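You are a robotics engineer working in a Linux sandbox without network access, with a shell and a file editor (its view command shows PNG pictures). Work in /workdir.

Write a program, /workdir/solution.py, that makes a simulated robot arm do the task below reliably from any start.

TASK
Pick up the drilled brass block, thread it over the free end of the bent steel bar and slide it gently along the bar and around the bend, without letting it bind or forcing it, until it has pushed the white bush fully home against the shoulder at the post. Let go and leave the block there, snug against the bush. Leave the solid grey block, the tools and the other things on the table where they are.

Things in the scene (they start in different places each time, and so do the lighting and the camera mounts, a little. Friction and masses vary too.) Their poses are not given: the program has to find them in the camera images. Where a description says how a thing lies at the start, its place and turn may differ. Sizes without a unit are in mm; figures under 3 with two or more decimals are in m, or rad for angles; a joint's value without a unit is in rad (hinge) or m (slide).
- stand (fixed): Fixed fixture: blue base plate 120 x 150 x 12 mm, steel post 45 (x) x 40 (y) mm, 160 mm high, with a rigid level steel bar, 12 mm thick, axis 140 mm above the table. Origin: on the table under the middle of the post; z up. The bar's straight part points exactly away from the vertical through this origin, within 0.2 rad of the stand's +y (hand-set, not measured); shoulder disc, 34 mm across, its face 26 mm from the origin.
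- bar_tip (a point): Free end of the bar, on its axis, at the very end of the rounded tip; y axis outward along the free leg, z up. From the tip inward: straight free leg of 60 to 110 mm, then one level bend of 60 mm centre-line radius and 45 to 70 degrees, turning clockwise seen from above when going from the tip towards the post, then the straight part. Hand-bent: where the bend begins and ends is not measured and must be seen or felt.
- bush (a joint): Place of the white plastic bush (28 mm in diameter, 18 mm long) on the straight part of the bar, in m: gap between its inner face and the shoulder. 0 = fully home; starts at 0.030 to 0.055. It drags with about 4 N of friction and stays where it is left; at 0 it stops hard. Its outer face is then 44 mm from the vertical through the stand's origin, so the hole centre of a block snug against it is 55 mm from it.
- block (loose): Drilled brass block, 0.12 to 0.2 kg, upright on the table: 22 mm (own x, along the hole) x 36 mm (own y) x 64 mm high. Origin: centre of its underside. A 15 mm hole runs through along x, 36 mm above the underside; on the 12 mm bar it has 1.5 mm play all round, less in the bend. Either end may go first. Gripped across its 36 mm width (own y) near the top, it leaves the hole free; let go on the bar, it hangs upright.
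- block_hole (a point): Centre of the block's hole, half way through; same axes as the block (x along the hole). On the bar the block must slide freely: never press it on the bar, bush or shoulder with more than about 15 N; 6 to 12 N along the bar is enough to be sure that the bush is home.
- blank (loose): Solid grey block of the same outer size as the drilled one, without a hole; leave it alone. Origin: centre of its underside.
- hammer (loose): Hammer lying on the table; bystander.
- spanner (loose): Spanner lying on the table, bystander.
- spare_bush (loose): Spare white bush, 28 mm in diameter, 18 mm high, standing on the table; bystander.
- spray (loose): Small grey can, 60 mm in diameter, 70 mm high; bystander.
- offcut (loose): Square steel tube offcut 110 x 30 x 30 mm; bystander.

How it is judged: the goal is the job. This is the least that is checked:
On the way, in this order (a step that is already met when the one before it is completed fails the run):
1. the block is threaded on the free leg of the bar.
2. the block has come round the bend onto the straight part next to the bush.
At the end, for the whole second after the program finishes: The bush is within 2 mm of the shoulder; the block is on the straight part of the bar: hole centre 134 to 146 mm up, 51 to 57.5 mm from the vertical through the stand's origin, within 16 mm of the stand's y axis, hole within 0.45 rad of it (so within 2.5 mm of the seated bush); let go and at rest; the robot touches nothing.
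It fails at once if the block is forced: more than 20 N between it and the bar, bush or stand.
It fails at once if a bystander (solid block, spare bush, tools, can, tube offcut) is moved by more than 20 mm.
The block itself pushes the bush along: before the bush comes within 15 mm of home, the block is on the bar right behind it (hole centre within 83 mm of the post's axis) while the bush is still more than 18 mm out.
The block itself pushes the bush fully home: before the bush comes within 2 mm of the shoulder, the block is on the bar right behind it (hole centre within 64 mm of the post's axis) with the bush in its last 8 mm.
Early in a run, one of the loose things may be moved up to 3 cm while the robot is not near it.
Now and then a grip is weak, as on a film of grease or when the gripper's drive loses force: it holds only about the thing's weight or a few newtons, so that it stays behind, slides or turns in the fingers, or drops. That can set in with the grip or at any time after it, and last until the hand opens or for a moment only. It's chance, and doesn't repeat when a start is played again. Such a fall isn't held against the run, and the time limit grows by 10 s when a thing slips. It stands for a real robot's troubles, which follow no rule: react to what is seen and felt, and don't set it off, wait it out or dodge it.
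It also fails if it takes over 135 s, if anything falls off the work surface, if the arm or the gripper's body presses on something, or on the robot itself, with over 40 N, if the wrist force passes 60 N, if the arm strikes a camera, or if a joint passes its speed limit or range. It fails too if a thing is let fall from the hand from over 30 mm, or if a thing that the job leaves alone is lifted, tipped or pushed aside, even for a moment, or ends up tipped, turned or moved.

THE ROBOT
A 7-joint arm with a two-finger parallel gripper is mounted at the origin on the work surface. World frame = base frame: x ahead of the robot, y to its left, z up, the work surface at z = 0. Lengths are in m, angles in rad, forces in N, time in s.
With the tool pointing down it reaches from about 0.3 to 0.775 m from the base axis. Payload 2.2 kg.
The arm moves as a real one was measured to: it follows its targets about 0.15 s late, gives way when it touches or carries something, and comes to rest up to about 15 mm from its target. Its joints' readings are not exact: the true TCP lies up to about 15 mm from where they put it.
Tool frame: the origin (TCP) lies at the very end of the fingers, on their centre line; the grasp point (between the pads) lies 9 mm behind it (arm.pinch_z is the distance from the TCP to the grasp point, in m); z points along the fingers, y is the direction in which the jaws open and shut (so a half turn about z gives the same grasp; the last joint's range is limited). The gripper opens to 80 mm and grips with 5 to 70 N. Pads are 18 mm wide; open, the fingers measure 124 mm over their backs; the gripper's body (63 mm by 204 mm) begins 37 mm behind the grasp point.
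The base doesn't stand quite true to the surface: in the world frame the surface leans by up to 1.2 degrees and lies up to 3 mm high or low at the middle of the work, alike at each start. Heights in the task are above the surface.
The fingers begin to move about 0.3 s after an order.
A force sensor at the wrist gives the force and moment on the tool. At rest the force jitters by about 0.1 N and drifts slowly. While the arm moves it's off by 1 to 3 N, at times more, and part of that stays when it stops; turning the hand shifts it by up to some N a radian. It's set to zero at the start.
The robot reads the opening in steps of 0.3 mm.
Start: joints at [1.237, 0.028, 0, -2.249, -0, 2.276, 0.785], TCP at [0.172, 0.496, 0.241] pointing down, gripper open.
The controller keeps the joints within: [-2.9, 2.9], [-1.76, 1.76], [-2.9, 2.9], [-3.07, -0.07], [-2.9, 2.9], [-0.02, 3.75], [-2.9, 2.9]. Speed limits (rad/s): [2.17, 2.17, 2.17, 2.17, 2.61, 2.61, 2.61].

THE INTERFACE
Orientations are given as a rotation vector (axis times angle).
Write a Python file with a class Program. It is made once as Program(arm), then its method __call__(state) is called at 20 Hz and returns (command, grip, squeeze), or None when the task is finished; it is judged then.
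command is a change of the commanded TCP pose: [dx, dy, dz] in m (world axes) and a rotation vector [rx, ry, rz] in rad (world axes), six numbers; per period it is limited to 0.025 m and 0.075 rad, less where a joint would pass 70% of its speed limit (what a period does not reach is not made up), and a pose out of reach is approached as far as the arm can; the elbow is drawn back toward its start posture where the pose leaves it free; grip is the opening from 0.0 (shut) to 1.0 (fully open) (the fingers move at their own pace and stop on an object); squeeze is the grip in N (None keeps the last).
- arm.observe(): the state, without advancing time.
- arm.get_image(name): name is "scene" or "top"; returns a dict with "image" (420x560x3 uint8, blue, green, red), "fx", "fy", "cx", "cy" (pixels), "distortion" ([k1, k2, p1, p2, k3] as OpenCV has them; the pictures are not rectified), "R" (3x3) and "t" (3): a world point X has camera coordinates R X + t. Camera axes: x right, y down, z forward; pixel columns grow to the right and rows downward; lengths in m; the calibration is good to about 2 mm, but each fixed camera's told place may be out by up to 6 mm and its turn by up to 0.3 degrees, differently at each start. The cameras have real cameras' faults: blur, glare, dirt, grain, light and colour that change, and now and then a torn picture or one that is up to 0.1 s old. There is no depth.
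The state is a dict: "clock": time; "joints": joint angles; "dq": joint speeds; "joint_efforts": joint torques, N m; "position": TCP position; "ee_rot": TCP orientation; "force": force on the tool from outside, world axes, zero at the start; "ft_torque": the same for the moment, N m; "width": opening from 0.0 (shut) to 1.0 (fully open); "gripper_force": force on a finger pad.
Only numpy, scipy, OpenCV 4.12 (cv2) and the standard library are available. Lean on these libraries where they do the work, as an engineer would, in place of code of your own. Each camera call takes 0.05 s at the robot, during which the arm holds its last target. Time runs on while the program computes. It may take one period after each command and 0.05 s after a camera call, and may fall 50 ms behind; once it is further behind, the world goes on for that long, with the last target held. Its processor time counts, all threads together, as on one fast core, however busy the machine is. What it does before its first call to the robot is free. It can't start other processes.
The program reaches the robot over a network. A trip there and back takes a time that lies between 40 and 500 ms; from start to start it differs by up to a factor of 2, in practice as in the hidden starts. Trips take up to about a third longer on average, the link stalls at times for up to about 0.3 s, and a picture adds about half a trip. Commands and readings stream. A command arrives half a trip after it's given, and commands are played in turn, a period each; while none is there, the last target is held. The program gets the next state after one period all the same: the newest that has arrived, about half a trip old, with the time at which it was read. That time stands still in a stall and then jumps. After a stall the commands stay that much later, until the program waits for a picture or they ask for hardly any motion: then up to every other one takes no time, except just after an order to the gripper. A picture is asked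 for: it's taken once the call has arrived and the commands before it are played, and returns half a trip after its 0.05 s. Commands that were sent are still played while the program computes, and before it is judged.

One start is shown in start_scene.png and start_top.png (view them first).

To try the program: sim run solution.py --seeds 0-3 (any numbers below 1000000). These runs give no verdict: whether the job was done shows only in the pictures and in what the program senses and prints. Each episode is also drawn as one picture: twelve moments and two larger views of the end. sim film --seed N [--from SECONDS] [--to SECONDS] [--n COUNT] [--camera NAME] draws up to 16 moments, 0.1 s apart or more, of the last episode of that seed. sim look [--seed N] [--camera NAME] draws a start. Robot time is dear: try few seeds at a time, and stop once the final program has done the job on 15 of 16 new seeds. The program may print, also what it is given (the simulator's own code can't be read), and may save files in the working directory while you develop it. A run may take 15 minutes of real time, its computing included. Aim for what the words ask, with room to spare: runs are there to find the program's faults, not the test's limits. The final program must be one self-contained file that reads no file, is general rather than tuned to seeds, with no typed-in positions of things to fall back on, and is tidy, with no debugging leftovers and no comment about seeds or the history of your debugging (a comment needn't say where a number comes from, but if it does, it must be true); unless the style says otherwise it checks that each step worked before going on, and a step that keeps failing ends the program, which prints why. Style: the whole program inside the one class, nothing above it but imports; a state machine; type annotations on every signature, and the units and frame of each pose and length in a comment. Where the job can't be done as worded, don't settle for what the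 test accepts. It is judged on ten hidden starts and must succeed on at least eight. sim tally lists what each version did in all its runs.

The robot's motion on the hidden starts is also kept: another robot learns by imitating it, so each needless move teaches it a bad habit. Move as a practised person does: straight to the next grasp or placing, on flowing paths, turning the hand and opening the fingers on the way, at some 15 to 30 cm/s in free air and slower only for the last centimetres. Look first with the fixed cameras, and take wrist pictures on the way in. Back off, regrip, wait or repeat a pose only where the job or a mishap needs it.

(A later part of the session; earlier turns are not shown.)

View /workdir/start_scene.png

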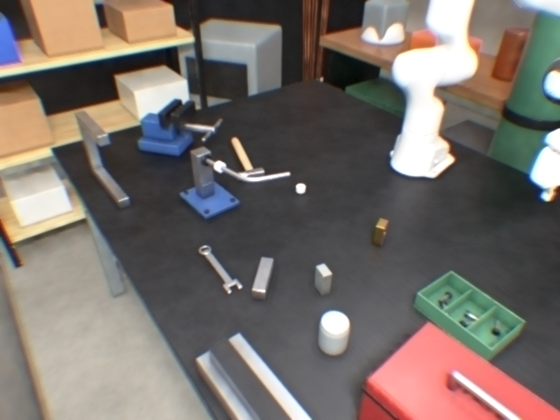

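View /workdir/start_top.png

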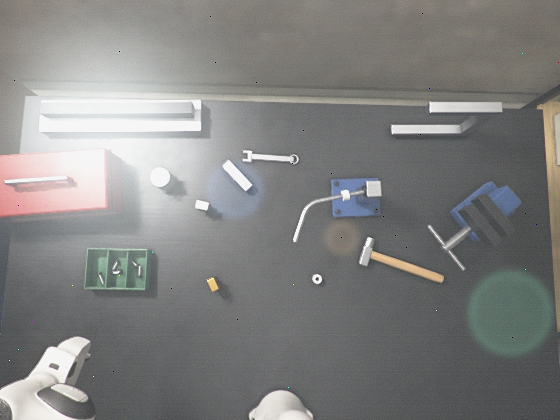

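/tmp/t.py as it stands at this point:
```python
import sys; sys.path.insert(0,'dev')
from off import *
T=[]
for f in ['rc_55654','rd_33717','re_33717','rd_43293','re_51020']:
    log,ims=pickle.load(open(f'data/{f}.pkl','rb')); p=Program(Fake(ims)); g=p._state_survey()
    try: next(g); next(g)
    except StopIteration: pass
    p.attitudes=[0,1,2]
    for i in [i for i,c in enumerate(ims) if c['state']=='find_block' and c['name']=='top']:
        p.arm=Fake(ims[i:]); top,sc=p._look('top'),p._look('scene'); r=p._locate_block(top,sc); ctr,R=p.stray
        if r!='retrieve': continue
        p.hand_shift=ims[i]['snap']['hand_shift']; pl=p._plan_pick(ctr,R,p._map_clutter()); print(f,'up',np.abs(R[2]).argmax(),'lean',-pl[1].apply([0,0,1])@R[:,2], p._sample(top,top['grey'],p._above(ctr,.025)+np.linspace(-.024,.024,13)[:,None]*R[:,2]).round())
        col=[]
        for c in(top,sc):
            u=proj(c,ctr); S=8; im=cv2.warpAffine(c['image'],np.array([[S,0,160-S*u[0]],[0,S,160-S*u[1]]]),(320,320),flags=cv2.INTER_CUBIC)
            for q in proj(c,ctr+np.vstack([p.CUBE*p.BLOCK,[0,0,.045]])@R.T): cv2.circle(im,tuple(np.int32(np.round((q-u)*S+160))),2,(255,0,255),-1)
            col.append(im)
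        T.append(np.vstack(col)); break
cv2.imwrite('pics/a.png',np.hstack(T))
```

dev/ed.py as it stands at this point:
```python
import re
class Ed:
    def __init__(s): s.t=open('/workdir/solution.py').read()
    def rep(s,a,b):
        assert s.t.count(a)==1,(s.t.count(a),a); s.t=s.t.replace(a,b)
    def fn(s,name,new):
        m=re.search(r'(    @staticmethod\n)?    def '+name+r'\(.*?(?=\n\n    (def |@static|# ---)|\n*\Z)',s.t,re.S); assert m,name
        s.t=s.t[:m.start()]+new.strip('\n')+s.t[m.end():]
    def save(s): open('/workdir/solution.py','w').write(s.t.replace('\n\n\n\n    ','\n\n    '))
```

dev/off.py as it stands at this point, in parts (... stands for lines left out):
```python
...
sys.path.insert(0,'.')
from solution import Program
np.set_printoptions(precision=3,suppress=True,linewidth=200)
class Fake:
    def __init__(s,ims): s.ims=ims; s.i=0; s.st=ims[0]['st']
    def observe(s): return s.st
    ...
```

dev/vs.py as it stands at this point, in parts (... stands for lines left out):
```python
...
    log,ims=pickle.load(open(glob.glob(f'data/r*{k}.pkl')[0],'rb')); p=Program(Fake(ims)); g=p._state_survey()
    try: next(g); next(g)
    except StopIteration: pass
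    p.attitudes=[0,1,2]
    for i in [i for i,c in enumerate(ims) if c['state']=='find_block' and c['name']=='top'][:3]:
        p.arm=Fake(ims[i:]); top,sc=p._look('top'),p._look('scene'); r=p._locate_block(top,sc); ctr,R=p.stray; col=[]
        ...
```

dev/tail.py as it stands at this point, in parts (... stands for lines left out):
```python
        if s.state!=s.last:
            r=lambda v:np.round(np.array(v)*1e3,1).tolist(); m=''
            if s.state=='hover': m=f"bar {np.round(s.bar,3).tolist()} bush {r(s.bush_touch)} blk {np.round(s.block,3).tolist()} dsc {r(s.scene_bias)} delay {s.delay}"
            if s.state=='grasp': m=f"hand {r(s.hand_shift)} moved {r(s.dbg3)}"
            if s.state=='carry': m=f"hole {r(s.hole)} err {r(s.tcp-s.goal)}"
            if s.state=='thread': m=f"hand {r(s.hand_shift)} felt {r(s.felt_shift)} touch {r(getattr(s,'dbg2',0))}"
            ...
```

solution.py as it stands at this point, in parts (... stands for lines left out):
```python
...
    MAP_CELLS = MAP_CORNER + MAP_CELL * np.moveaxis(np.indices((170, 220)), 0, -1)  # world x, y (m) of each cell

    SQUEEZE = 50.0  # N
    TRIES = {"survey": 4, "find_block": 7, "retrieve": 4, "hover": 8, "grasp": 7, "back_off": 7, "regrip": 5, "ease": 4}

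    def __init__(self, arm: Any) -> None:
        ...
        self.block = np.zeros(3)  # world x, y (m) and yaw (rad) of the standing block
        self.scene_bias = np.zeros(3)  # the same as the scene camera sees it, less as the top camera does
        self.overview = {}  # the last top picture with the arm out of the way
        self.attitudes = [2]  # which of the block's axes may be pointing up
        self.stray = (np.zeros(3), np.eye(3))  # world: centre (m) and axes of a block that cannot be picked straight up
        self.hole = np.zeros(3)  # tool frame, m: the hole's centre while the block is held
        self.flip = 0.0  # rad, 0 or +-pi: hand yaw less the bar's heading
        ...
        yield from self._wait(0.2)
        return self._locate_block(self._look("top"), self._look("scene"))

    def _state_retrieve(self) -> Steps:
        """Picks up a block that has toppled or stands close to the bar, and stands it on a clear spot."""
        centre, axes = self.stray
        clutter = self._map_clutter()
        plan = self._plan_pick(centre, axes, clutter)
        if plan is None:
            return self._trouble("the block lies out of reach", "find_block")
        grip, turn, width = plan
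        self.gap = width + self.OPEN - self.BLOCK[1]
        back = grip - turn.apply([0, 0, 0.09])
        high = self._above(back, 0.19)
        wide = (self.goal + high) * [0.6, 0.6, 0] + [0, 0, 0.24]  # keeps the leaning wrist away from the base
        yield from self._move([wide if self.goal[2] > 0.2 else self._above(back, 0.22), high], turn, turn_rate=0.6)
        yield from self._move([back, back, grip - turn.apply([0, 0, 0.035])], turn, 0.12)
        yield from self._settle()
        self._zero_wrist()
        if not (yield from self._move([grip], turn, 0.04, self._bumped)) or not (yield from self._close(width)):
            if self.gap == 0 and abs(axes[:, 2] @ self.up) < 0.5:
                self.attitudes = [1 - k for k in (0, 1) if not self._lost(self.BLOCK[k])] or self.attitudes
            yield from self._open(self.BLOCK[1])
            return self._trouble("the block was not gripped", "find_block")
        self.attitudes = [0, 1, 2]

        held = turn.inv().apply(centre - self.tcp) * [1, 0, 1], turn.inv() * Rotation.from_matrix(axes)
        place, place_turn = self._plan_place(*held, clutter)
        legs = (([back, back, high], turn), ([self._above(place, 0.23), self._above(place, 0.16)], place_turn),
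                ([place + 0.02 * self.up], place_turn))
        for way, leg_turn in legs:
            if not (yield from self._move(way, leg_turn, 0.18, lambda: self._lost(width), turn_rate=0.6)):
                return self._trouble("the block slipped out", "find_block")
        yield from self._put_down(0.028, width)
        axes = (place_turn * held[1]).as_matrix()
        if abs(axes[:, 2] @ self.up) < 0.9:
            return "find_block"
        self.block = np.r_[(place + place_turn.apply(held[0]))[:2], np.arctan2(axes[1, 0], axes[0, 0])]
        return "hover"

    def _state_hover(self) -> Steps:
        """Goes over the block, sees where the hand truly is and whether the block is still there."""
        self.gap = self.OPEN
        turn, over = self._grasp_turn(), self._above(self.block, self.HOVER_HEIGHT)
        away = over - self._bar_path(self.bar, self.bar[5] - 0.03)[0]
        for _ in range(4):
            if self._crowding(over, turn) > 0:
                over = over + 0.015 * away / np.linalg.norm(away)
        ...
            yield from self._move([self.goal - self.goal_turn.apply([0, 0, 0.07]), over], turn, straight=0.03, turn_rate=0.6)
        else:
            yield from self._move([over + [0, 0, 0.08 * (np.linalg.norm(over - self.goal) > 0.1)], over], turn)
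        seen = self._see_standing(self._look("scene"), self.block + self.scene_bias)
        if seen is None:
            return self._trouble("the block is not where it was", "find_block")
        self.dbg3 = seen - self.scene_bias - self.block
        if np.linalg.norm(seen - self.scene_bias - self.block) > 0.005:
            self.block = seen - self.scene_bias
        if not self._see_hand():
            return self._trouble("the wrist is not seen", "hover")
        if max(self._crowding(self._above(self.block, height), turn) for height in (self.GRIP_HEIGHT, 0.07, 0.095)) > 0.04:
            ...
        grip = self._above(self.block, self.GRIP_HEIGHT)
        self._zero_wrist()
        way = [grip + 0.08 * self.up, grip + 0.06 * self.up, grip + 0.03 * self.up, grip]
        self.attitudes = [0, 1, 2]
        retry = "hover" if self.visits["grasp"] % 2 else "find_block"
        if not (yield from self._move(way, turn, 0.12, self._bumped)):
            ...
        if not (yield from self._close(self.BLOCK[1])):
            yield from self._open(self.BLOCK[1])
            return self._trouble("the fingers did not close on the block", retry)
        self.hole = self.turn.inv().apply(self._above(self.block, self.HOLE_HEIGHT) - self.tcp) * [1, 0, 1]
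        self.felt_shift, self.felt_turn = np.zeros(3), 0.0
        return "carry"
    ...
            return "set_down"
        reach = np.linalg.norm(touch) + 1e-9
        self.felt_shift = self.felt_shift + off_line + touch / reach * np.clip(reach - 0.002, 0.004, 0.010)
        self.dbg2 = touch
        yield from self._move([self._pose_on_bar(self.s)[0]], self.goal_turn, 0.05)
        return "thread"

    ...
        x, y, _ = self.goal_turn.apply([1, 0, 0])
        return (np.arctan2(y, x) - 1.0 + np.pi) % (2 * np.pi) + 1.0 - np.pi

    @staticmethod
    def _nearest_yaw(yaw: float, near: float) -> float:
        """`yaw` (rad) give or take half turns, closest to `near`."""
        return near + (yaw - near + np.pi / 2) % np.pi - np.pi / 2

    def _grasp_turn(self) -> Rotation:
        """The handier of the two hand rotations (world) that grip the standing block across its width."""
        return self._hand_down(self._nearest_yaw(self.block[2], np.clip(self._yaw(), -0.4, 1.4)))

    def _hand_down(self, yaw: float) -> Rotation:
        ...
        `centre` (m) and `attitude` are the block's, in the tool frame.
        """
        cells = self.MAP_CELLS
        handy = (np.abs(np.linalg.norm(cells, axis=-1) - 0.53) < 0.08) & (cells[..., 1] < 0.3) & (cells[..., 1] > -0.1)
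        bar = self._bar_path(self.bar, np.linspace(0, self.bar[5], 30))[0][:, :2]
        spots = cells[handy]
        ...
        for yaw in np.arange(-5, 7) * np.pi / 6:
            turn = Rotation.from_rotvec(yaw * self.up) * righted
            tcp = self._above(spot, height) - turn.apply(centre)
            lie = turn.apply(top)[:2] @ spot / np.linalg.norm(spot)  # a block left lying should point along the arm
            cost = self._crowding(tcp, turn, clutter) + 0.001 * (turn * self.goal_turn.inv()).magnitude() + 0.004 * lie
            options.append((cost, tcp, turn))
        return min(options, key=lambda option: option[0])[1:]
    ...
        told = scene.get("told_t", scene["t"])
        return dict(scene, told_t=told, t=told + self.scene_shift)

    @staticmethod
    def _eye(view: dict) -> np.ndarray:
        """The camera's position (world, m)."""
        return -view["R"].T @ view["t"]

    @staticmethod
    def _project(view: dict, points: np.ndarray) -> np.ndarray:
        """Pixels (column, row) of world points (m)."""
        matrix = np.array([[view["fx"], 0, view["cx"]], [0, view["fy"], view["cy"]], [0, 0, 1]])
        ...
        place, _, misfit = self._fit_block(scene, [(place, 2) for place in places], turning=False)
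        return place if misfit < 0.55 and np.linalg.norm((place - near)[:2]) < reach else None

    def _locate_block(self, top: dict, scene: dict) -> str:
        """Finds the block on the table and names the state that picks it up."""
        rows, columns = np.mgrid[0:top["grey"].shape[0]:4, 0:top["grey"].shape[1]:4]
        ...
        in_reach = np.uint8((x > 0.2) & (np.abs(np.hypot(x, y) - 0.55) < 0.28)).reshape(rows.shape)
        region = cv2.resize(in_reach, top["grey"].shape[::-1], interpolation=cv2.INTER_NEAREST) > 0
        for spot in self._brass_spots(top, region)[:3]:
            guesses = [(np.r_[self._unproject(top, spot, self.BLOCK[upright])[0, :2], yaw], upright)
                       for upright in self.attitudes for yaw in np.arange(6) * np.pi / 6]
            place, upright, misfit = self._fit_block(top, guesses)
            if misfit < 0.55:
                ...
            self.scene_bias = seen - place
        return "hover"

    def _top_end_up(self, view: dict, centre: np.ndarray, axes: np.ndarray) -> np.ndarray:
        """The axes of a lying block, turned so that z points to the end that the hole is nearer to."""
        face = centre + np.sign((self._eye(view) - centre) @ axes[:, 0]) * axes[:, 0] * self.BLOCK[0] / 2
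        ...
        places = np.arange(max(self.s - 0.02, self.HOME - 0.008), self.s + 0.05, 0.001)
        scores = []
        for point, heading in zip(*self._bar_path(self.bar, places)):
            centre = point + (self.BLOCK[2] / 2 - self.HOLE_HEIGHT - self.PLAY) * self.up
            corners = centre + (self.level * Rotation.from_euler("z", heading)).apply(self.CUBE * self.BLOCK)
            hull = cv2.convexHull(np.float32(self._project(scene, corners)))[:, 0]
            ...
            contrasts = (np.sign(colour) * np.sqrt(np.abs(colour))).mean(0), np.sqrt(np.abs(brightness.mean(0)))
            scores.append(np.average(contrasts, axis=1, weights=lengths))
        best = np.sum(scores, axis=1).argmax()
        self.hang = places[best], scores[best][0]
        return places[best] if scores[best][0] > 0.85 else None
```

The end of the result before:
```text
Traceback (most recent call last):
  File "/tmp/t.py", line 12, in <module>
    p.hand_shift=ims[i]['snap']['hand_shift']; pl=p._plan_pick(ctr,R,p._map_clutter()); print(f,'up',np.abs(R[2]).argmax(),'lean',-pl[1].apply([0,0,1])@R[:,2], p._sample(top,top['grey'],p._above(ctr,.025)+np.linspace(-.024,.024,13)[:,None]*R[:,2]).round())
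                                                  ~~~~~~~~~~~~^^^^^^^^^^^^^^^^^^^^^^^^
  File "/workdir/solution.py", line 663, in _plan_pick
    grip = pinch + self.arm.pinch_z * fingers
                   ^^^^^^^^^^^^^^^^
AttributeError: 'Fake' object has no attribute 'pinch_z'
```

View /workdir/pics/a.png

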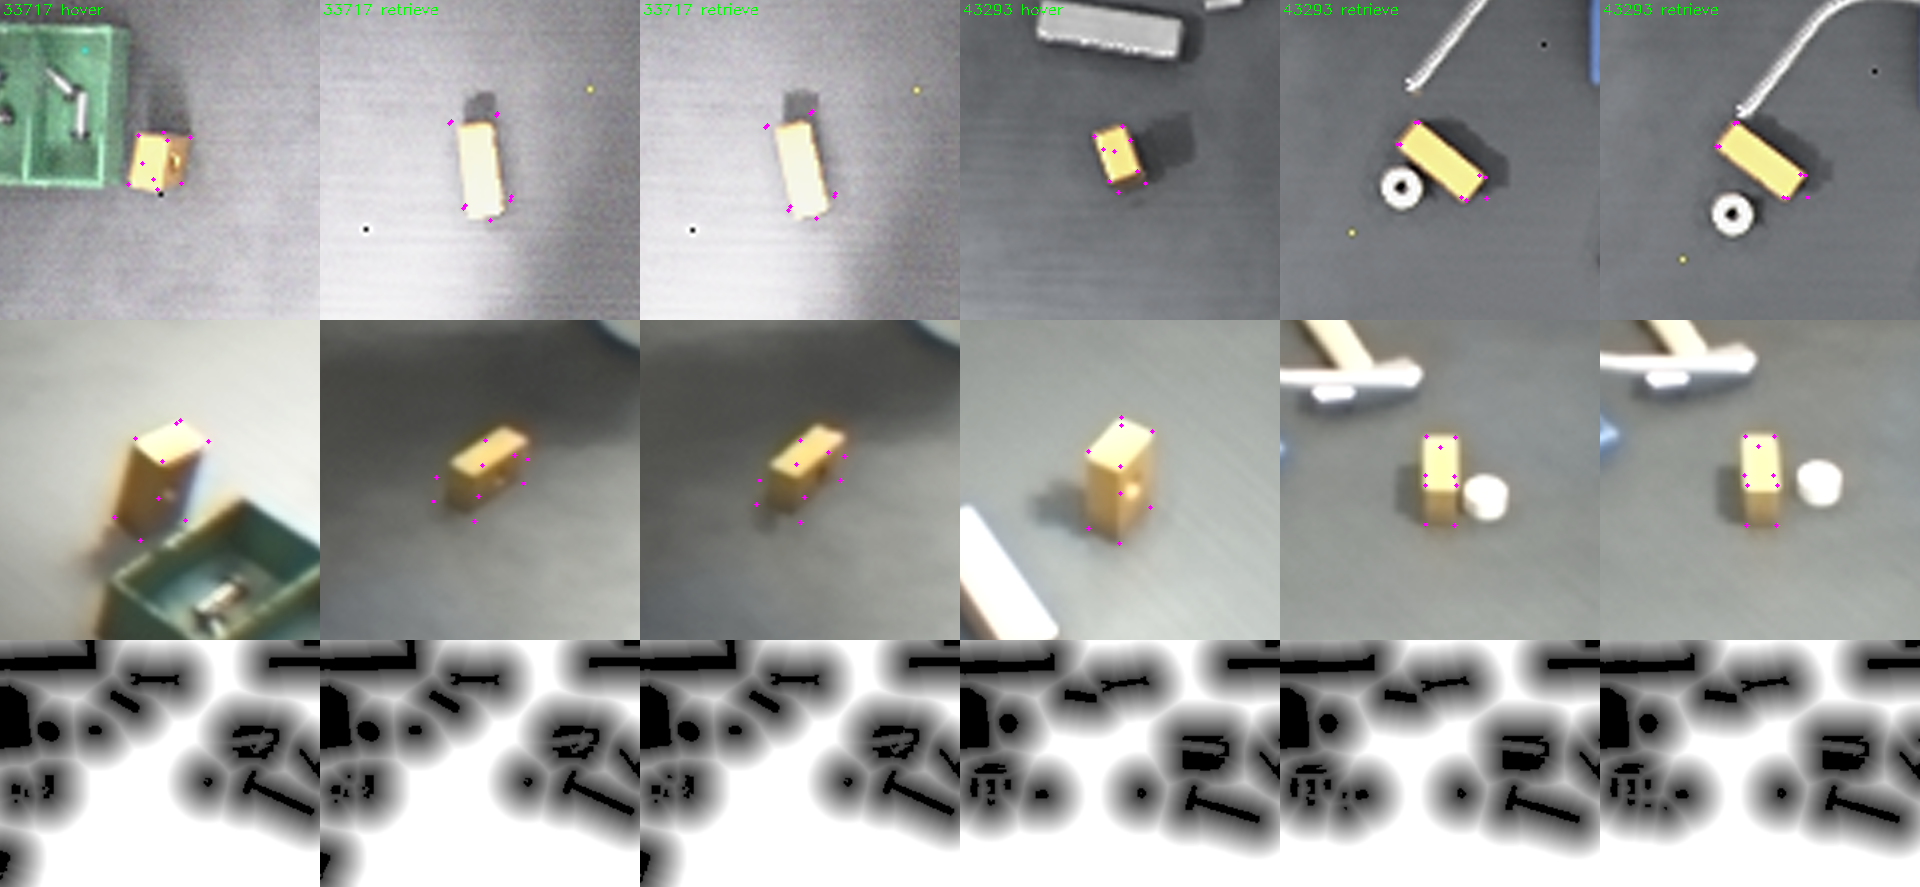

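```bash
cd /workdir; sed -i 's/^class Fake:/class Fake:\n    pinch_z=.0088/' dev/off.py; python3 /tmp/t.py | grep -v toppled
```

View /workdir/pics/a.png

```text
rc_55654 up 0 lean -0.707106329605862 [218. 221. 223. 227. 227. 179.  28.   3.  40. 175. 230. 227. 227.]
rd_33717 up 0 lean -0.7071063692567826 [237. 240. 240. 241. 241. 241. 241. 242. 242. 242. 242. 242. 242.]
re_33717 up 0 lean -0.7071063530061615 [238. 239. 240. 240. 240. 241. 241. 241. 241. 241. 241. 241. 242.]
rd_43293 up 1 lean 0.7071072394709094 [226. 225. 226. 226. 227. 227. 228. 228. 229. 230. 230. 230. 230.]
re_51020 up 0 lean -0.7071063194017903 [175. 176. 176. 177. 174. 118.   8.   1.  31. 121. 187. 177. 177.]
```

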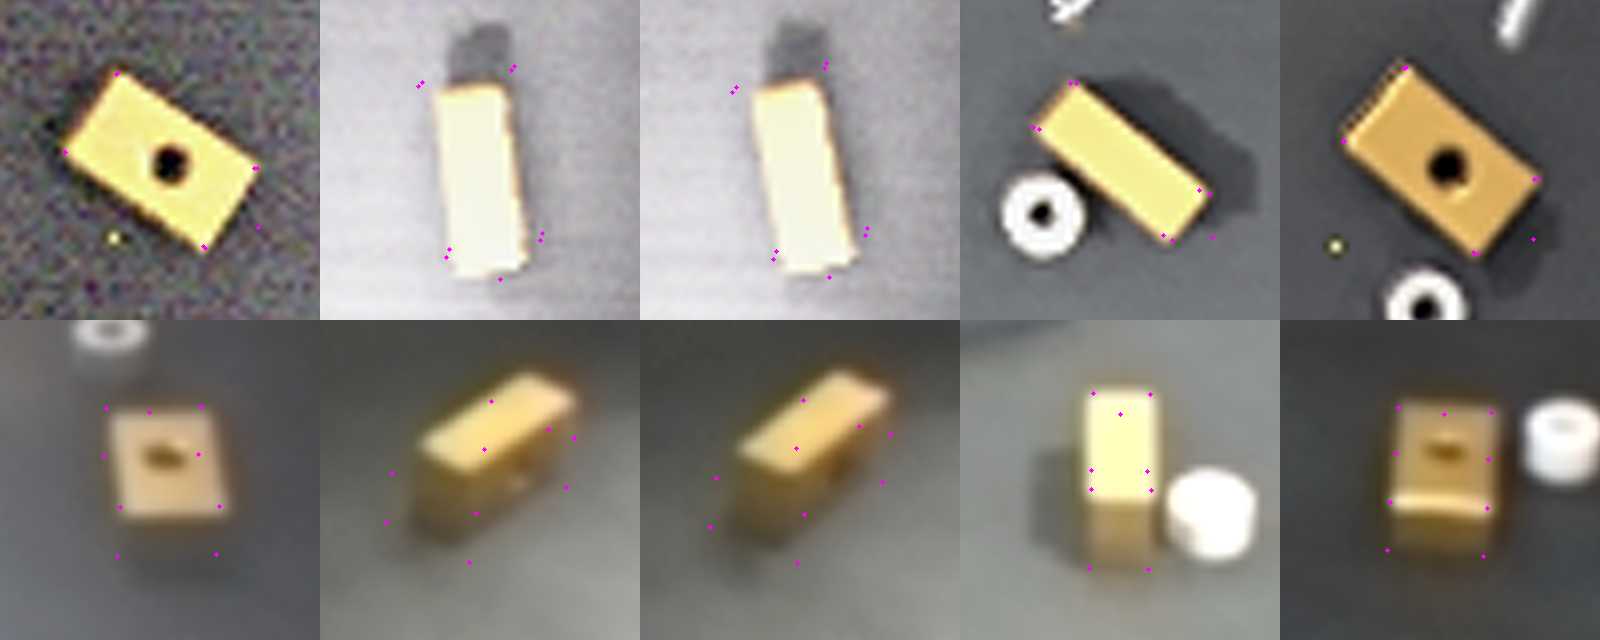

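```bash
cd /workdir; cat > /tmp/e.py <<'E'
import sys; sys.path.insert(0,'dev')
from ed import Ed
e=Ed()
e.fn('_state_retrieve','''
    def _state_retrieve(self) -> Steps:
        """Picks up a block that has toppled or stands close to the bar, and stands it on a clear spot."""
        centre, axes = self.stray
        standing, clutter = axes[:, 2] @ self.up > 0.9, self._map_clutter()
        plan = self._plan_pick(centre, axes, clutter)
        if plan is None:
            return self._trouble("the block lies out of reach", "find_block")
        grip, turn, width = plan
        self.gap, self.may_have_toppled = width + self.OPEN - self.BLOCK[1], True
        back, near = grip - turn.apply([0, 0, 0.085]), grip - turn.apply([0, 0, 0.035])
        high = self._above(back, 0.19)
        wide = (self.goal + high) * [0.6, 0.6, 0] + [0, 0, 0.24]  # keeps a leaning wrist away from the base
        yield from self._move([wide if self.goal[2] > 0.2 else self._above(self.goal, 0.19), high], turn, turn_rate=0.6)
        if standing:
            yield from self._move([back], turn, 0.12)
            before = self.block
            if not self._see_block_again() or self.block is not before:
                return self._trouble("the block is not where it was", "hover")
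        yield from self._move([back, back, near], turn, 0.12)
        yield from self._settle()
        self._zero_wrist()
        if not (yield from self._move([grip], turn, 0.04, self._bumped)) or not (yield from self._close(width)):
            yield from self._open(self.BLOCK[1])
            return self._trouble("the block was not gripped", "find_block")

        held = self.turn.inv().apply(centre - self.tcp) * [1, 0, 1], turn.inv() * Rotation.from_matrix(axes)
        place, place_turn = self._plan_place(*held, clutter)
        legs = (([back, back, high], turn), ([self._above(place, 0.23), self._above(place, 0.16)], place_turn),
                ([place + 0.02 * self.up], place_turn))
        for way, leg_turn in legs:
            if not (yield from self._move(way, leg_turn, 0.18, lambda: self._lost(width), turn_rate=0.6)):
                stayed = standing and np.linalg.norm(self.tcp - grip) < 0.04
                return self._trouble("the block slipped out", "hover" if stayed else "find_block")
        yield from self._put_down(0.028, width)
        axes = (place_turn * held[1]).as_matrix()
        if abs(axes[:, 2] @ self.up) < 0.9:
            return "find_block"
        if not standing:
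            self.hole_height = self.HOLE_HEIGHT if axes[2, 2] > 0 else self.BLOCK[2] - self.HOLE_HEIGHT
        self.block = np.r_[(place + place_turn.apply(held[0]))[:2], np.arctan2(axes[1, 0], axes[0, 0])]
        return "hover"
''')
e.rep('''        seen = self._see_standing(self._look("scene"), self.block + self.scene_bias)
        if seen is None:
            return self._trouble("the block is not where it was", "find_block")
        self.dbg3 = seen - self.scene_bias - self.block
        if np.linalg.norm(seen - self.scene_bias - self.block) > 0.005:
            self.block = seen - self.scene_bias
''','''        if not self._see_block_again():
            return self._trouble("the block is not where it was", "find_block")
''')
e.rep('''    def _locate_block(self''','''    def _see_block_again(self) -> bool:
        """Follows the standing block if the scene camera shows that it has moved; False if it is gone."""
        seen = self._see_standing(self._look("scene"), self.block + self.scene_bias)
        if seen is not None and np.linalg.norm(seen - self.scene_bias - self.block) > 0.005:
            self.block = seen - self.scene_bias
        return seen is not None

    def _locate_block(self''')
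e.rep('''        self.attitudes = [0, 1, 2]
        retry''','''        self.may_have_toppled = True
        retry''')
e.rep('''        self.attitudes = [2]  # which of the block's axes may be pointing up
''','''        self.may_have_toppled = False
        self.hole_height = self.HOLE_HEIGHT  # m above the table; less if a toppled block is stood on its other end
''')
e.rep('self._above(self.block, self.HOLE_HEIGHT)','self._above(self.block, self.hole_height)')
e.rep('self.BLOCK[2] / 2 - self.HOLE_HEIGHT - self.PLAY','self.BLOCK[2] / 2 - self.hole_height - self.PLAY')
e.rep('''            guesses = [(np.r_''','''            attitudes = (2, 0 if self._shows_hole(top, spot) else 1) if self.may_have_toppled else (2,)
            guesses = [(np.r_''')
e.rep('for upright in self.attitudes','for upright in attitudes')
e.rep('''    def _top_end_up(''','''    @staticmethod
    def _shows_hole(top: dict, spot: np.ndarray) -> bool:
        """Whether the block at the pixel `spot` shows the top camera a dark hole ringed with brass."""
        patch = cv2.getRectSubPix(np.float32(top["grey"]), (17, 17), tuple(map(float, spot)))
        pit = cv2.morphologyEx(patch, cv2.MORPH_BLACKHAT, np.ones((7, 7)))
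        return cv2.blur(pit, (2, 2))[5:12, 5:12].max() > 0.35 * patch.max()

    def _top_end_up(''')
e.rep('''        self.dbg2 = touch
''','');e.rep('''        self.hang = places[best], scores[best][0]
''','')
e.rep('+ 0.004 * lie','- 0.004 * lie'); e.rep('should point along the arm','should point away from the base')
e.rep('- 0.53) < 0.08)','- 0.51) < 0.06)')
e.rep('"retrieve": 4, "hover": 8','"retrieve": 5, "hover": 10')
e.save()
E
python3 /tmp/e.py; sed -i 's/p.attitudes=\[0,1,2\]/p.may_have_toppled=True/' /tmp/t.py dev/vs.py; python3 /tmp/t.py | grep -v toppled | cut -c1-40
sed -i 's/moved {r(s.dbg3)}/blk {np.round(s.block,3).tolist()}/' dev/tail.py; cat >> dev/tail.py <<'E'
    def _see_hanging(s,sc):
        r=super()._see_hanging(sc); s.hang=(r or 0,0); return r
E
cat solution.py
```

```text
rc_55654 up 0 lean -0.7071063296014986 [
rd_33717 up 1 lean 0.7071063731888999 [2
re_33717 up 1 lean -0.7071063579251836 [
rd_43293 up 1 lean 0.7071072396094589 [2
re_51020 up 0 lean -0.7071063194098647 [
import itertools
from collections import deque
from typing import Any, Callable, Generator, Optional

import cv2
import numpy as np
from scipy import interpolate, ndimage, optimize, spatial, special
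from scipy.spatial.transform import Rotation


class Program:
    """Threads the brass block on the bent bar and pushes the bush home with it.

    A state machine: each state is a generator that yields once a period and returns the next state's name.
    Lengths are in m, angles in rad, forces in N, times in s. "World" is the base frame; "tool" is the TCP frame.
    A place on the bar is its arc length s (m) from the post's axis, growing towards the tip.
    """

    Steps = Generator[None, None, Any]

    PERIOD = 0.05  # s

    # Arm: modified Denavit-Hartenberg rows (a in m, d in m, alpha in rad), and its position controller.
    LINKS = ((0, 0.333, 0), (0, 0, -np.pi / 2), (0, 0.316, np.pi / 2), (0.0825, 0, np.pi / 2),
             (-0.0825, 0.384, -np.pi / 2), (0, 0, np.pi / 2), (0.088, 0, np.pi / 2))
    WRIST_TO_TCP = 0.2192  # m along tool z; the wrist moment is about the wrist point
    FLANGE_TO_TCP = 0.1122  # m along tool z
    JOINT_RANGE = np.array([[-2.9, -1.76, -2.9, -3.07, -2.9, -0.02, -2.9], [2.9, 1.76, 2.9, -0.07, 2.9, 3.75, 2.9]])  # rad
    JOINT_SPEED = np.array([2.17, 2.17, 2.17, 2.17, 2.61, 2.61, 2.61])  # rad/s
    JOINT_STIFFNESS = np.array([40.0, 30, 50, 25, 35, 25, 10])  # N m/rad
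    FLANGE_STIFFNESS = np.array([750.0, 750, 750, 15, 15, 15])  # N/m and N m/rad
    JOINT_FRICTION = np.array([0.7, 0.85, 0.7, 0.85, 0.25, 0.85, 0.45])  # N m, the share that is fed forward

    # Calibration of the cell, fitted to table touches and to pictures of the arm.
    JOINT_ZERO = np.array([1.7, 10.3, 5.3, -1.2, 13.7, 9.2, 0.0]) * 1e-3  # rad, true angle less reading
    TABLE = np.array([-0.0067, 0.0122, 0.0101])  # world: surface z (m) = TABLE . (1, x, y)
    CAP_TO_TCP = 0.2888  # m along tool z from the round grey cap on the wrist
    CAP_RADIUS = 0.0325  # m

    CUBE = np.array(list(itertools.product((-0.5, 0.5), repeat=3)))  # corners of a unit box about its centre

    # Parts, in m.
    BLOCK = np.array([0.022, 0.036, 0.064])  # block frame: x along the hole, z up
    HOLE_HEIGHT = 0.036  # above the block's underside
    PLAY = 0.0015  # of the hole round the bar
    BAR_HEIGHT = 0.140  # above the surface
    POST_HEIGHT = 0.160  # above the surface
    BEND_RADIUS = 0.060
    POST_BEHIND_PLATE = 0.020  # from the plate's middle to the post's axis, along the stand's -y
    HOME = 0.055  # s of the hole's centre when the bush is home

    # Plan, in m.
    GRIP_HEIGHT = 0.047  # TCP above the block's underside
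    HOVER_HEIGHT = 0.130  # TCP above the surface at the last look before the grasp
    STAND_OFF = 0.027  # hole's centre beyond the tip while the threading is aimed
    OPEN = 0.058  # jaw gap for grasping and letting go
    FULL_GAP = 0.080  # jaw gap at grip 1.0

    MAP_CORNER = np.array([0.1, -0.5])  # world x, y (m) of the first cell of the table's map
    MAP_CELL = 0.005  # m
    MAP_CELLS = MAP_CORNER + MAP_CELL * np.moveaxis(np.indices((170, 220)), 0, -1)  # world x, y (m) of each cell

    SQUEEZE = 50.0  # N
    TRIES = {"survey": 4, "find_block": 7, "retrieve": 5, "hover": 10, "grasp": 7, "back_off": 7, "regrip": 5, "ease": 4}

    def __init__(self, arm: Any) -> None:
        self.arm = arm
        normal = np.r_[-self.TABLE[1:], 1.0]
        self.up = normal / np.linalg.norm(normal)  # world: the surface's normal
        self.level = Rotation.from_rotvec(np.cross([0, 0, 1], self.up))  # world z to the surface's normal

        self.hand_shift = np.zeros(3)  # world, m: where the top camera sees the hand, less where the joints put it
        self.scene_shift = np.zeros(3)  # scene camera frame, m: brings that camera into line with the top one
        self.bar = np.zeros(6)  # world x, y of the post (m), heading (rad), straight (m), bend (rad), s of the tip (m)
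        self.bush_touch = 0.0  # s (m) of the hole's centre where the block meets the bush
        self.block = np.zeros(3)  # world x, y (m) and yaw (rad) of the standing block
        self.scene_bias = np.zeros(3)  # the same as the scene camera sees it, less as the top camera does
        self.overview = {}  # the last top picture with the arm out of the way
        self.may_have_toppled = False
        self.hole_height = self.HOLE_HEIGHT  # m above the table; less if a toppled block is stood on its other end
        self.stray = (np.zeros(3), np.eye(3))  # world: centre (m) and axes of a block that cannot be picked straight up
        self.hole = np.zeros(3)  # tool frame, m: the hole's centre while the block is held
        self.flip = 0.0  # rad, 0 or +-pi: hand yaw less the bar's heading
        self.s = 0.0  # m: commanded place of the hole on the bar
        self.speed = 0.0  # m/s along the bar, towards the post
        self.felt_shift = np.zeros(3)  # world, m: where the bar is felt, less where it was seen
        self.felt_turn = 0.0  # rad about the vertical, likewise
        self.tare = np.zeros(6)  # world, N and N m: wrist reading with nothing touched
        self.wrenches = deque(maxlen=8)  # world, N and N m: the latest wrist readings
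        self.track = deque(maxlen=6)  # world, m: the latest TCP positions
        self.firm_at = 0.0  # s: when the pads last pressed firmly
        self.last_stop = np.inf  # m: s where the push last ended short of home
        self.visits = dict.fromkeys(self.TRIES, 0)

        state = arm.observe()
        self._read(state)
        self.start, self.start_joints = self.tcp, self.joints  # world (m) and rad: here the arm hides nothing
        self.goal, self.goal_turn = self.tcp, self.turn  # world: wanted TCP pose (m, rotation)
        self.aimed, self.aimed_turn = self.goal, self.goal_turn  # world: the last goal with its trim
        self.sent, self.sent_turn = state["position"].copy(), Rotation.from_rotvec(state["ee_rot"])  # controller's target
        self.sent_joints = self.joints  # rad: about the joint angles of that target
        self.trim = np.zeros(6)  # world, m and rad: learnt correction of the target
        self.lean = np.zeros(7)  # -1 to 1: which way each joint was last asked to move
        self.trail = deque(maxlen=40)  # the latest (goal, goal_turn, trim)
        self.delay = 10  # periods from a command to the reading of its effect
        self.gap = self.FULL_GAP  # m: ordered jaw gap

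        self.state = "survey"
        self.steps = self._enter(self.state)

    def __call__(self, state: dict) -> Optional[tuple]:
        self._read(state)
        while self.state != "done":
            try:
                next(self.steps)
                return self._servo(), self.gap / self.FULL_GAP, self.SQUEEZE
            except StopIteration as result:
                self.state = result.value
                self.steps = self._enter(self.state)
        return None

    def _enter(self, name: str) -> Steps:
        """Runs a state, or gives up if it has been tried too often."""
        if name in self.visits:
            self.visits[name] += 1
            if self.visits[name] > self.TRIES[name]:
                print(f"Giving up: '{name}' was tried {self.TRIES[name]} times.")
                return "done"
        return (yield from getattr(self, "_state_" + name)())

    def _trouble(self, why: str, following: str) -> str:
        print(f"{self.clock:5.1f} s, {self.state}: {why}")
        return following

    # ---------------------------------------------------------------- states

    def _state_survey(self) -> Steps:
        """Finds the bar, the bush and the block with both cameras."""
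        before = self.clock
        top, scene = self._look("top"), self._look("scene")
        self.delay = int(np.clip(((self.clock - before) / 2 + 0.1) / self.PERIOD, 6, 16))
        if not self._find_bar(top):
            return self._trouble("the bar is not seen clearly", "survey")
        self._align_scene(scene)
        yield
        return self._locate_block(top, self._shifted(scene))

    def _state_find_block(self) -> Steps:
        """Takes the open hand out of the top camera's way and looks for a block that was lost."""
        self.gap = self.OPEN
        if np.linalg.norm(self.goal - self.start) > 0.01:
            back = self.goal - self.goal_turn.apply([0, 0, 0.08])
            yield from self._move([back, self._above(back, 0.32), self.start], self._hand_down(1.2))
        yield from self._wait(0.2)
        return self._locate_block(self._look("top"), self._look("scene"))

    def _state_retrieve(self) -> Steps:
        """Picks up a block that has toppled or stands close to the bar, and stands it on a clear spot."""
        centre, axes = self.stray
        standing, clutter = axes[:, 2] @ self.up > 0.9, self._map_clutter()
        plan = self._plan_pick(centre, axes, clutter)
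        if plan is None:
            return self._trouble("the block lies out of reach", "find_block")
        grip, turn, width = plan
        self.gap, self.may_have_toppled = width + self.OPEN - self.BLOCK[1], True
        back, near = grip - turn.apply([0, 0, 0.085]), grip - turn.apply([0, 0, 0.035])
        high = self._above(back, 0.19)
        wide = (self.goal + high) * [0.6, 0.6, 0] + [0, 0, 0.24]  # keeps a leaning wrist away from the base
        yield from self._move([wide if self.goal[2] > 0.2 else self._above(self.goal, 0.19), high], turn, turn_rate=0.6)
        if standing:
            yield from self._move([back], turn, 0.12)
            before = self.block
            if not self._see_block_again() or self.block is not before:
                return self._trouble("the block is not where it was", "hover")
        yield from self._move([back, back, near], turn, 0.12)
        yield from self._settle()
        self._zero_wrist()
        if not (yield from self._move([grip], turn, 0.04, self._bumped)) or not (yield from self._close(width)):
            yield from self._open(self.BLOCK[1])
            return self._trouble("the block was not gripped", "find_block")

        held = self.turn.inv().apply(centre - self.tcp) * [1, 0, 1], turn.inv() * Rotation.from_matrix(axes)
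        place, place_turn = self._plan_place(*held, clutter)
        legs = (([back, back, high], turn), ([self._above(place, 0.23), self._above(place, 0.16)], place_turn),
                ([place + 0.02 * self.up], place_turn))
        for way, leg_turn in legs:
            if not (yield from self._move(way, leg_turn, 0.18, lambda: self._lost(width), turn_rate=0.6)):
                stayed = standing and np.linalg.norm(self.tcp - grip) < 0.04
                return self._trouble("the block slipped out", "hover" if stayed else "find_block")
        yield from self._put_down(0.028, width)
        axes = (place_turn * held[1]).as_matrix()
        if abs(axes[:, 2] @ self.up) < 0.9:
            return "find_block"
        if not standing:
            self.hole_height = self.HOLE_HEIGHT if axes[2, 2] > 0 else self.BLOCK[2] - self.HOLE_HEIGHT
        self.block = np.r_[(place + place_turn.apply(held[0]))[:2], np.arctan2(axes[1, 0], axes[0, 0])]
        return "hover"

    def _state_hover(self) -> Steps:
        """Goes over the block, sees where the hand truly is and whether the block is still there."""
        self.gap = self.OPEN
        turn, over = self._grasp_turn(), self._above(self.block, self.HOVER_HEIGHT)
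        away = over - self._bar_path(self.bar, self.bar[5] - 0.03)[0]
        for _ in range(4):
            if self._crowding(over, turn) > 0:
                over = over + 0.015 * away / np.linalg.norm(away)
        if self.goal[2] < 0.1:
            yield from self._move([self.goal - self.goal_turn.apply([0, 0, 0.07]), over], turn, straight=0.03, turn_rate=0.6)
        else:
            yield from self._move([over + [0, 0, 0.08 * (np.linalg.norm(over - self.goal) > 0.1)], over], turn)
        if not self._see_block_again():
            return self._trouble("the block is not where it was", "find_block")
        if not self._see_hand():
            return self._trouble("the wrist is not seen", "hover")
        if max(self._crowding(self._above(self.block, height), turn) for height in (self.GRIP_HEIGHT, 0.07, 0.095)) > 0.04:
            self.stray = self._resting(self.block)
            return self._trouble("the bar is in the hand's way", "retrieve")
        return "grasp"

    def _state_grasp(self) -> Steps:
        """Comes down on the block and grips it across its width, above the hole."""
        turn = self._hand_down(self._nearest_yaw(self.block[2], self._yaw()))
        grip = self._above(self.block, self.GRIP_HEIGHT)
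        self._zero_wrist()
        way = [grip + 0.08 * self.up, grip + 0.06 * self.up, grip + 0.03 * self.up, grip]
        self.may_have_toppled = True
        retry = "hover" if self.visits["grasp"] % 2 else "find_block"
        if not (yield from self._move(way, turn, 0.12, self._bumped)):
            return self._trouble("the hand met something on the way down", retry)
        if not (yield from self._close(self.BLOCK[1])):
            yield from self._open(self.BLOCK[1])
            return self._trouble("the fingers did not close on the block", retry)
        self.hole = self.turn.inv().apply(self._above(self.block, self.hole_height) - self.tcp) * [1, 0, 1]
        self.felt_shift, self.felt_turn = np.zeros(3), 0.0
        return "carry"

    def _state_carry(self) -> Steps:
        """Lifts the block and swings it in line with the free leg."""
        self.s = self.bar[5] + self.STAND_OFF
        heading = self.bar[2] + self.bar[4]
        self.flip = self._nearest_yaw(heading, self._yaw()) - heading
        start, turn = self.goal, self._pose_on_bar(self.s)[1]
        if (yield from self._move(self._way_to_tip(start), turn, 0.22, lambda: self._lost() or self._weak(), straight=0.05)):
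            return "aim"
        if not self._lost():
            return self._trouble("the grip is weak", "set_down")
        if self.tcp[2] - start[2] < 0.04:
            return self._trouble("the block stayed behind", "hover")
        return self._trouble("the block fell", "find_block")

    def _state_set_down(self) -> Steps:
        """Puts a badly held block back where it stood, to grip it afresh."""
        grip = self._above(self.block, self.GRIP_HEIGHT)
        legs = []
        if np.linalg.norm((self.goal - grip)[:2]) > 0.008:
            outside = self.goal + (self._way_to_tip(grip)[2] - self.goal) * (self._place() < self.bar[5] + 0.06)
            legs.append([outside, self._way_to_tip(grip)[1], grip + 0.11 * self.up])
        if self.goal[2] - grip[2] > 0.02:
            legs.append([grip + 0.018 * self.up])
        turn = self._grasp_turn() if legs else self.goal_turn
< truncated lines 266-911 >
...f, top: dict, bar: np.ndarray, s: np.ndarray) -> tuple:
        """World x, y (m) of the bar's middle as seen near a guess `bar` at s (m), and how far to trust each, 0.3 to 1."""
        across = np.arange(-0.024, 0.024, 0.0005)
        offset, strength = self._stripe(ndimage.gaussian_filter1d(self._strip(top, bar, s, across), 1.0, axis=0), across, 0.012)
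        points, heading = self._bar_path(bar, s)
        return points[:, :2] + offset[:, None] * np.c_[-np.sin(heading), np.cos(heading)], (strength / np.median(strength)).clip(0.3, 1)

    def _bar_end(self, view: dict, bar: np.ndarray, s: np.ndarray) -> float:
        """The s (m), among those given, where the bright bar ends."""
        strip = self._strip(view, bar, s, [-0.013, -0.002, 0, 0.002, 0.013])
        ridge = strip[:, 1:4].mean(1) - strip[:, [0, 4]].mean(1)
        return s[np.cumsum((ridge / np.median(ridge[:20])).clip(0, 1) - 0.5).argmax()]

    def _find_bar(self, top: dict) -> bool:
        """Fits the bar, the post and the bush in the top picture."""
        post = self._find_post(top)
        if post is None:
            return False
        ridge = cv2.morphologyEx(cv2.GaussianBlur(top["grey"], (0, 0), 0.8), cv2.MORPH_TOPHAT,
                                 cv2.getStructuringElement(cv2.MORPH_ELLIPSE, (9, 9)))
        ridge = cv2.GaussianBlur(np.sqrt(ridge), (0, 0), 1.0)
        grid = np.meshgrid(post[2] + np.linspace(-0.26, 0.26, 27), np.arange(0.10, 0.22, 0.005), np.radians(np.arange(44, 73, 4)))
        heading, straight, bend = (axis.reshape(-1, 1) for axis in grid)
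        tip = straight + bend * self.BEND_RADIUS + 0.06
        points = self._bar_path([*post[:2], heading, straight, bend], 0.08 + np.linspace(0, 1, 30) * (tip - 0.08))[0]
        best = self._sample(top, ridge, points).mean(1).argmax()
        bar = np.r_[post[:2], heading[best], straight[best], bend[best], tip[best]]

        def misfit(p: np.ndarray) -> np.ndarray:
            axis, angle = self._bar_path(p, s)
            aside = ((seen - axis[:, :2]) * np.c_[-np.sin(angle), np.cos(angle)]).sum(1)
            return np.r_[np.arcsinh(trust * aside / 0.0004), (p[:2] - post[:2]) / 0.0005]
        for _ in range(3):
            s = np.arange(0.03, bar[5] - 0.008, 0.002)
            seen, trust = self._bar_middle(top, bar, s)
            bar[:5] = optimize.least_squares(misfit, bar[:5], loss="soft_l1", x_scale=[0.01, 0.01, 0.1, 0.01, 0.1]).x
            bar[5] = self._bar_end(top, bar, bar[3] + bar[4] * self.BEND_RADIUS + np.arange(0.04, 0.12, 0.0005))
        clear = np.mean(np.abs(misfit(bar)) < 2)

        s = np.arange(0.048, 0.108, 0.0005)
        bush = self._strip(top, bar, s, [-0.011, -0.009, 0.009, 0.011], 0.005)
        self.bar, self.bush_touch = bar, self._stripe(bush.mean(1)[None], s, 0.018)[0][0] + 0.009 + self.BLOCK[0] / 2
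        leg = bar[5] - bar[3] - bar[4] * self.BEND_RADIUS
        return clear > 0.5 and 0.72 < bar[4] < 1.29 and 0.052 < leg < 0.118

    def _align_scene(self, scene: dict) -> None:
        """Shifts the scene camera so that it sees the bar and the bush where the top camera does."""
        zoom, reach, margin = 4, 9, 10  # the last two in pixels
        lit_side = 0.002 * self.up  # m: lit from above, they look this much higher than they are
        bush = self.bush_touch - self.BLOCK[0] / 2 - 0.009
        axis = self._bar_path(self.bar, np.r_[bush - 0.003, bush + 0.003, np.linspace(bush, self.bar[5] - 0.006, 30)])[0]
        pixels = self._project(scene, axis + lit_side)
        metres = np.linalg.norm(axis.mean(0) - self._eye(scene)) / scene["fx"]  # m per pixel
        corner = pixels.min(0) - margin
        size = np.int32(zoom * (pixels.max(0) + margin - corner))
        drawn = np.zeros(size[::-1], np.float32)
        for part, thickness in ((pixels[:2], 0.028), (pixels[2:], 0.012)):
            cv2.polylines(drawn, [np.int32(np.round(zoom * (part - corner)))], False, 1, round(zoom * thickness / metres))
        drawn = cv2.GaussianBlur(drawn, (0, 0), 0.7 * zoom) - cv2.GaussianBlur(drawn, (0, 0), 1.8 * zoom)
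        seen = cv2.warpAffine(np.sqrt(scene["grey"] + 5), zoom * np.c_[np.eye(2), reach - corner], size + 2 * zoom * reach)
        best = cv2.minMaxLoc(cv2.matchTemplate(seen, drawn, cv2.TM_CCOEFF))[3]
        self.scene_shift = np.r_[(np.array(best) / zoom - reach) * metres, 0]

    # ---------------------------------------------------------------- seeing the block

    def _block_misfit(self, view: dict, pose: tuple, pixels: np.ndarray, blurs: np.ndarray) -> np.ndarray:
        """What is left at `pixels` of a blurred, flat-shaded block at `pose` (centre (world, m), axes) on a plain ground."""
        centre, axes = pose
        half, towards = axes * self.BLOCK / 2, (self._eye(view) - centre) @ axes
        square = np.array([[1, 1], [-1, 1], [-1, -1], [1, -1]])
        depths = []  # pixels: how far inside each edge of each face that is turned to the camera
        for k in range(3):
            corners = self._project(view, centre + np.sign(towards[k]) * half[:, k] + square @ np.delete(half, k, 1).T)
            edges = np.roll(corners, -1, 0) - corners
            normals = edges[:, ::-1] * [-1, 1] / np.linalg.norm(edges, axis=1, keepdims=True)
            normals *= np.sign((corners.mean(0) - corners[0]) @ normals[0])
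            depths.append(pixels @ normals.T - (corners * normals).sum(1))
        left = []
        for layer, weight, blur in (("yellow", 0.2, blurs[0]), ("grey", 0.12, blurs[1])):
            inside = special.ndtr(np.array(depths) / blur)
            faces = (inside[..., :2] + inside[..., 2:] - 1).clip(0).prod(-1).T * (np.abs(towards) > self.BLOCK / 2)
            ground = 1 - faces.sum(1, keepdims=True)
            basis = np.c_[faces, ground, ground * (pixels - pixels.mean(0)) / 10]
            signal = weight * view[layer][pixels[:, 1], pixels[:, 0]]
            left.append(signal - basis @ np.linalg.solve(basis.T @ basis + 0.02 * np.eye(6), basis.T @ signal))
        return np.concatenate(left)

    def _fit_block(self, view: dict, guesses: list, turning: bool = True) -> tuple:
        """Fits the block on the table from `guesses`, each (world x, y (m) and yaw (rad), index of the upright axis).

        The yaw is kept unless `turning`. Gives the best such pair and the share of the colour pattern that it leaves unexplained.
        """
        hidden = self._hand_mask(view) | self._bar_mask(view, 6)
        window = self._silhouette(view, [(*self._resting(*guess), self.BLOCK) for guess in guesses], 4) & ~hidden
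        pixels = np.argwhere(window)[:, ::-1]
        if len(pixels) < 80:
            return *guesses[0], 1.0
        blurs = [2.8, 1.1] if "told_t" in view else [0.9, 0.5]  # pixels: colour and brightness

        def misfit(p: np.ndarray, upright: int) -> np.ndarray:
            left = self._block_misfit(view, self._resting(p[:3], upright), pixels, 0.3 + np.abs(p[3:] - 0.3))
            return left if turning else np.r_[left, 3000 * (p[2] - guesses[0][0][2])]
        fits = []
        for upright in {guess[1] for guess in guesses}:
            starts = [np.r_[place, blurs] for place, axis in guesses if axis == upright]
            for start in sorted(starts, key=lambda p: np.hypot(1, misfit(p, upright)).sum())[:2]:
                fits.append((optimize.least_squares(misfit, start, args=(upright,), loss="soft_l1", max_nfev=12, ftol=1e-3,
                                                    x_scale=[0.002, 0.002, 0.1, 0.3, 0.3]), upright))
        fit, upright = min(fits, key=lambda pair: np.abs(pair[0].fun[:2 * len(pixels)]).reshape(2, -1).mean(1).prod())
        return fit.x[:3], upright, np.var(fit.fun[:len(pixels)]) / np.var(0.2 * view["yellow"][window])

    def _resting(self, place: np.ndarray, upright: int = 2) -> tuple:
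        """Centre (world, m) and axes of the block at x, y (world, m) and yaw (rad), with its axis number `upright` up."""
        axes = (self.level * Rotation.from_euler("z", place[2])).as_matrix()
        return self._above(place, self.BLOCK[upright] / 2), np.roll(axes, upright + 1, axis=1)

    def _brass_spots(self, view: dict, region: np.ndarray) -> list:
        """Pixel centres of the block-sized yellow patches in the mask `region`, yellowest first."""
        brass = cv2.GaussianBlur(view["brass"], (0, 0), 1.8)
        brass = brass - np.median(brass[region])
        peaks = np.argwhere((brass == cv2.dilate(brass, np.ones((15, 15)))) & region & (brass > 8))
        spots = []
        for row, column in sorted(peaks, key=lambda peak: -brass[tuple(peak)])[:12]:
            _, labels, stats, centres = cv2.connectedComponentsWithStats(np.uint8(brass > 0.5 * brass[row, column]))
            label = labels[row, column]
            if stats[label, 4] > 35 and np.hypot(*stats[label, 2:4]) < 48:
                spots.append(centres[label])
        return spots

    def _see_standing(self, scene: dict, near: np.ndarray) -> Optional[np.ndarray]:
        """Where the scene picture shows the block, if it stands about as `near` says: world x, y (m) and yaw (rad)."""
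        reach = 0.05  # m
        region = self._silhouette(scene, [(*self._resting(near), self.BLOCK + [2 * reach, 2 * reach, 0])], 0)
        spots = self._brass_spots(scene, region & ~self._hand_mask(scene))
        if not spots:
            return None
        places = [near] + [np.r_[self._unproject(scene, spots[0], height)[0, :2], near[2]] for height in np.linspace(0.03, 0.065, 6)]
        place, _, misfit = self._fit_block(scene, [(place, 2) for place in places], turning=False)
        return place if misfit < 0.55 and np.linalg.norm((place - near)[:2]) < reach else None

    def _see_block_again(self) -> bool:
        """Follows the standing block if the scene camera shows that it has moved; False if it is gone."""
        seen = self._see_standing(self._look("scene"), self.block + self.scene_bias)
        if seen is not None and np.linalg.norm(seen - self.scene_bias - self.block) > 0.005:
            self.block = seen - self.scene_bias
        return seen is not None

    def _locate_block(self, top: dict, scene: dict) -> str:
        """Finds the block on the table and names the state that picks it up."""
        rows, columns = np.mgrid[0:top["grey"].shape[0]:4, 0:top["grey"].shape[1]:4]
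        x, y, _ = self._unproject(top, np.c_[columns.ravel(), rows.ravel()], 0.04).T
        in_reach = np.uint8((x > 0.2) & (np.abs(np.hypot(x, y) - 0.55) < 0.28)).reshape(rows.shape)
        region = cv2.resize(in_reach, top["grey"].shape[::-1], interpolation=cv2.INTER_NEAREST) > 0
        for spot in self._brass_spots(top, region)[:3]:
            attitudes = (2, 0 if self._shows_hole(top, spot) else 1) if self.may_have_toppled else (2,)
            guesses = [(np.r_[self._unproject(top, spot, self.BLOCK[upright])[0, :2], yaw], upright)
                       for upright in attitudes for yaw in np.arange(6) * np.pi / 6]
            place, upright, misfit = self._fit_block(top, guesses)
            if misfit < 0.55:
                break
        else:
            return self._trouble("the block is not seen", "find_block")

        self.overview, self.stray = top, self._resting(place, upright)
        if upright != 2:
            self.stray = self.stray[0], self._top_end_up(top if upright == 0 else scene, *self.stray)
            return self._trouble("the block has toppled", "retrieve")
        self.block, seen = place, self._see_standing(scene, place)
        if seen is not None and np.linalg.norm(seen - place) < 0.016:
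            self.scene_bias = seen - place
        return "hover"

    @staticmethod
    def _shows_hole(top: dict, spot: np.ndarray) -> bool:
        """Whether the block at the pixel `spot` shows the top camera a dark hole ringed with brass."""
        patch = cv2.getRectSubPix(np.float32(top["grey"]), (17, 17), tuple(map(float, spot)))
        pit = cv2.morphologyEx(patch, cv2.MORPH_BLACKHAT, np.ones((7, 7)))
        return cv2.blur(pit, (2, 2))[5:12, 5:12].max() > 0.35 * patch.max()

    def _top_end_up(self, view: dict, centre: np.ndarray, axes: np.ndarray) -> np.ndarray:
        """The axes of a lying block, turned so that z points to the end that the hole is nearer to."""
        face = centre + np.sign((self._eye(view) - centre) @ axes[:, 0]) * axes[:, 0] * self.BLOCK[0] / 2
        grey = self._sample(view, view["grey"], face + np.array([[-0.020], [-0.008], [0.008], [0.020]]) * axes[:, 2])
        lower, upper = np.abs(grey[1:3] - grey[[0, 3]].mean())
        return axes if upper > lower else axes * [-1, 1, -1]

    def _map_clutter(self) -> np.ndarray:
        """How far (m) each cell of the table's map is from anything that stands out on it, the block and bar aside."""
        top = self.overview
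        grey = cv2.GaussianBlur(top["grey"], (0, 0), 1.0).clip(0, 255)
        things = (grey - cv2.medianBlur(np.uint8(grey), 61) > 25) | (np.abs(cv2.GaussianBlur(top["blue"], (0, 0), 2.0)) > 0.14)
        things = np.uint8(things & ~self._silhouette(top, [(*self.stray, self.BLOCK)], 3))
        things[self._bar_mask(top, 9)] = 0
        things = cv2.morphologyEx(things, cv2.MORPH_OPEN, np.ones((3, 3)))
        taken = self._sample(top, np.float32(things), self._above(self.MAP_CELLS, 0.04)) > 0.5
        return self.MAP_CELL * ndimage.distance_transform_edt(~taken)

    def _see_hanging(self, scene: dict) -> Optional[float]:
        """s (m) of the block hanging on the bar near the hand's last place, by the colour and brightness at its outline."""
        yellow = np.sqrt(cv2.GaussianBlur(scene["yellow"], (0, 0), 1.0).clip(0) + 3)
        grey = np.sqrt(cv2.GaussianBlur(scene["grey"], (0, 0), 0.6) + 5)
        places = np.arange(max(self.s - 0.02, self.HOME - 0.008), self.s + 0.05, 0.001)
        scores = []
        for point, heading in zip(*self._bar_path(self.bar, places)):
            centre = point + (self.BLOCK[2] / 2 - self.hole_height - self.PLAY) * self.up
            corners = centre + (self.level * Rotation.from_euler("z", heading)).apply(self.CUBE * self.BLOCK)
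            hull = cv2.convexHull(np.float32(self._project(scene, corners)))[:, 0]
            edges = np.roll(hull, -1, 0) - hull
            lengths = np.linalg.norm(edges, axis=1)
            rim = hull[:, None] + np.linspace(0.1, 0.9, 6)[:, None] * edges[:, None]
            outward = (edges[:, ::-1] * [1, -1] / lengths[:, None])[:, None]
            colour, brightness = (ndimage.map_coordinates(layer, (rim - gap * outward).T[::-1], order=1)
                                  - ndimage.map_coordinates(layer, (rim + gap * outward).T[::-1], order=1)
                                  for layer, gap in ((yellow, 2), (grey, 1)))
            contrasts = (np.sign(colour) * np.sqrt(np.abs(colour))).mean(0), np.sqrt(np.abs(brightness.mean(0)))
            scores.append(np.average(contrasts, axis=1, weights=lengths))
        best = np.sum(scores, axis=1).argmax()
        return places[best] if scores[best][0] > 0.85 else None
```

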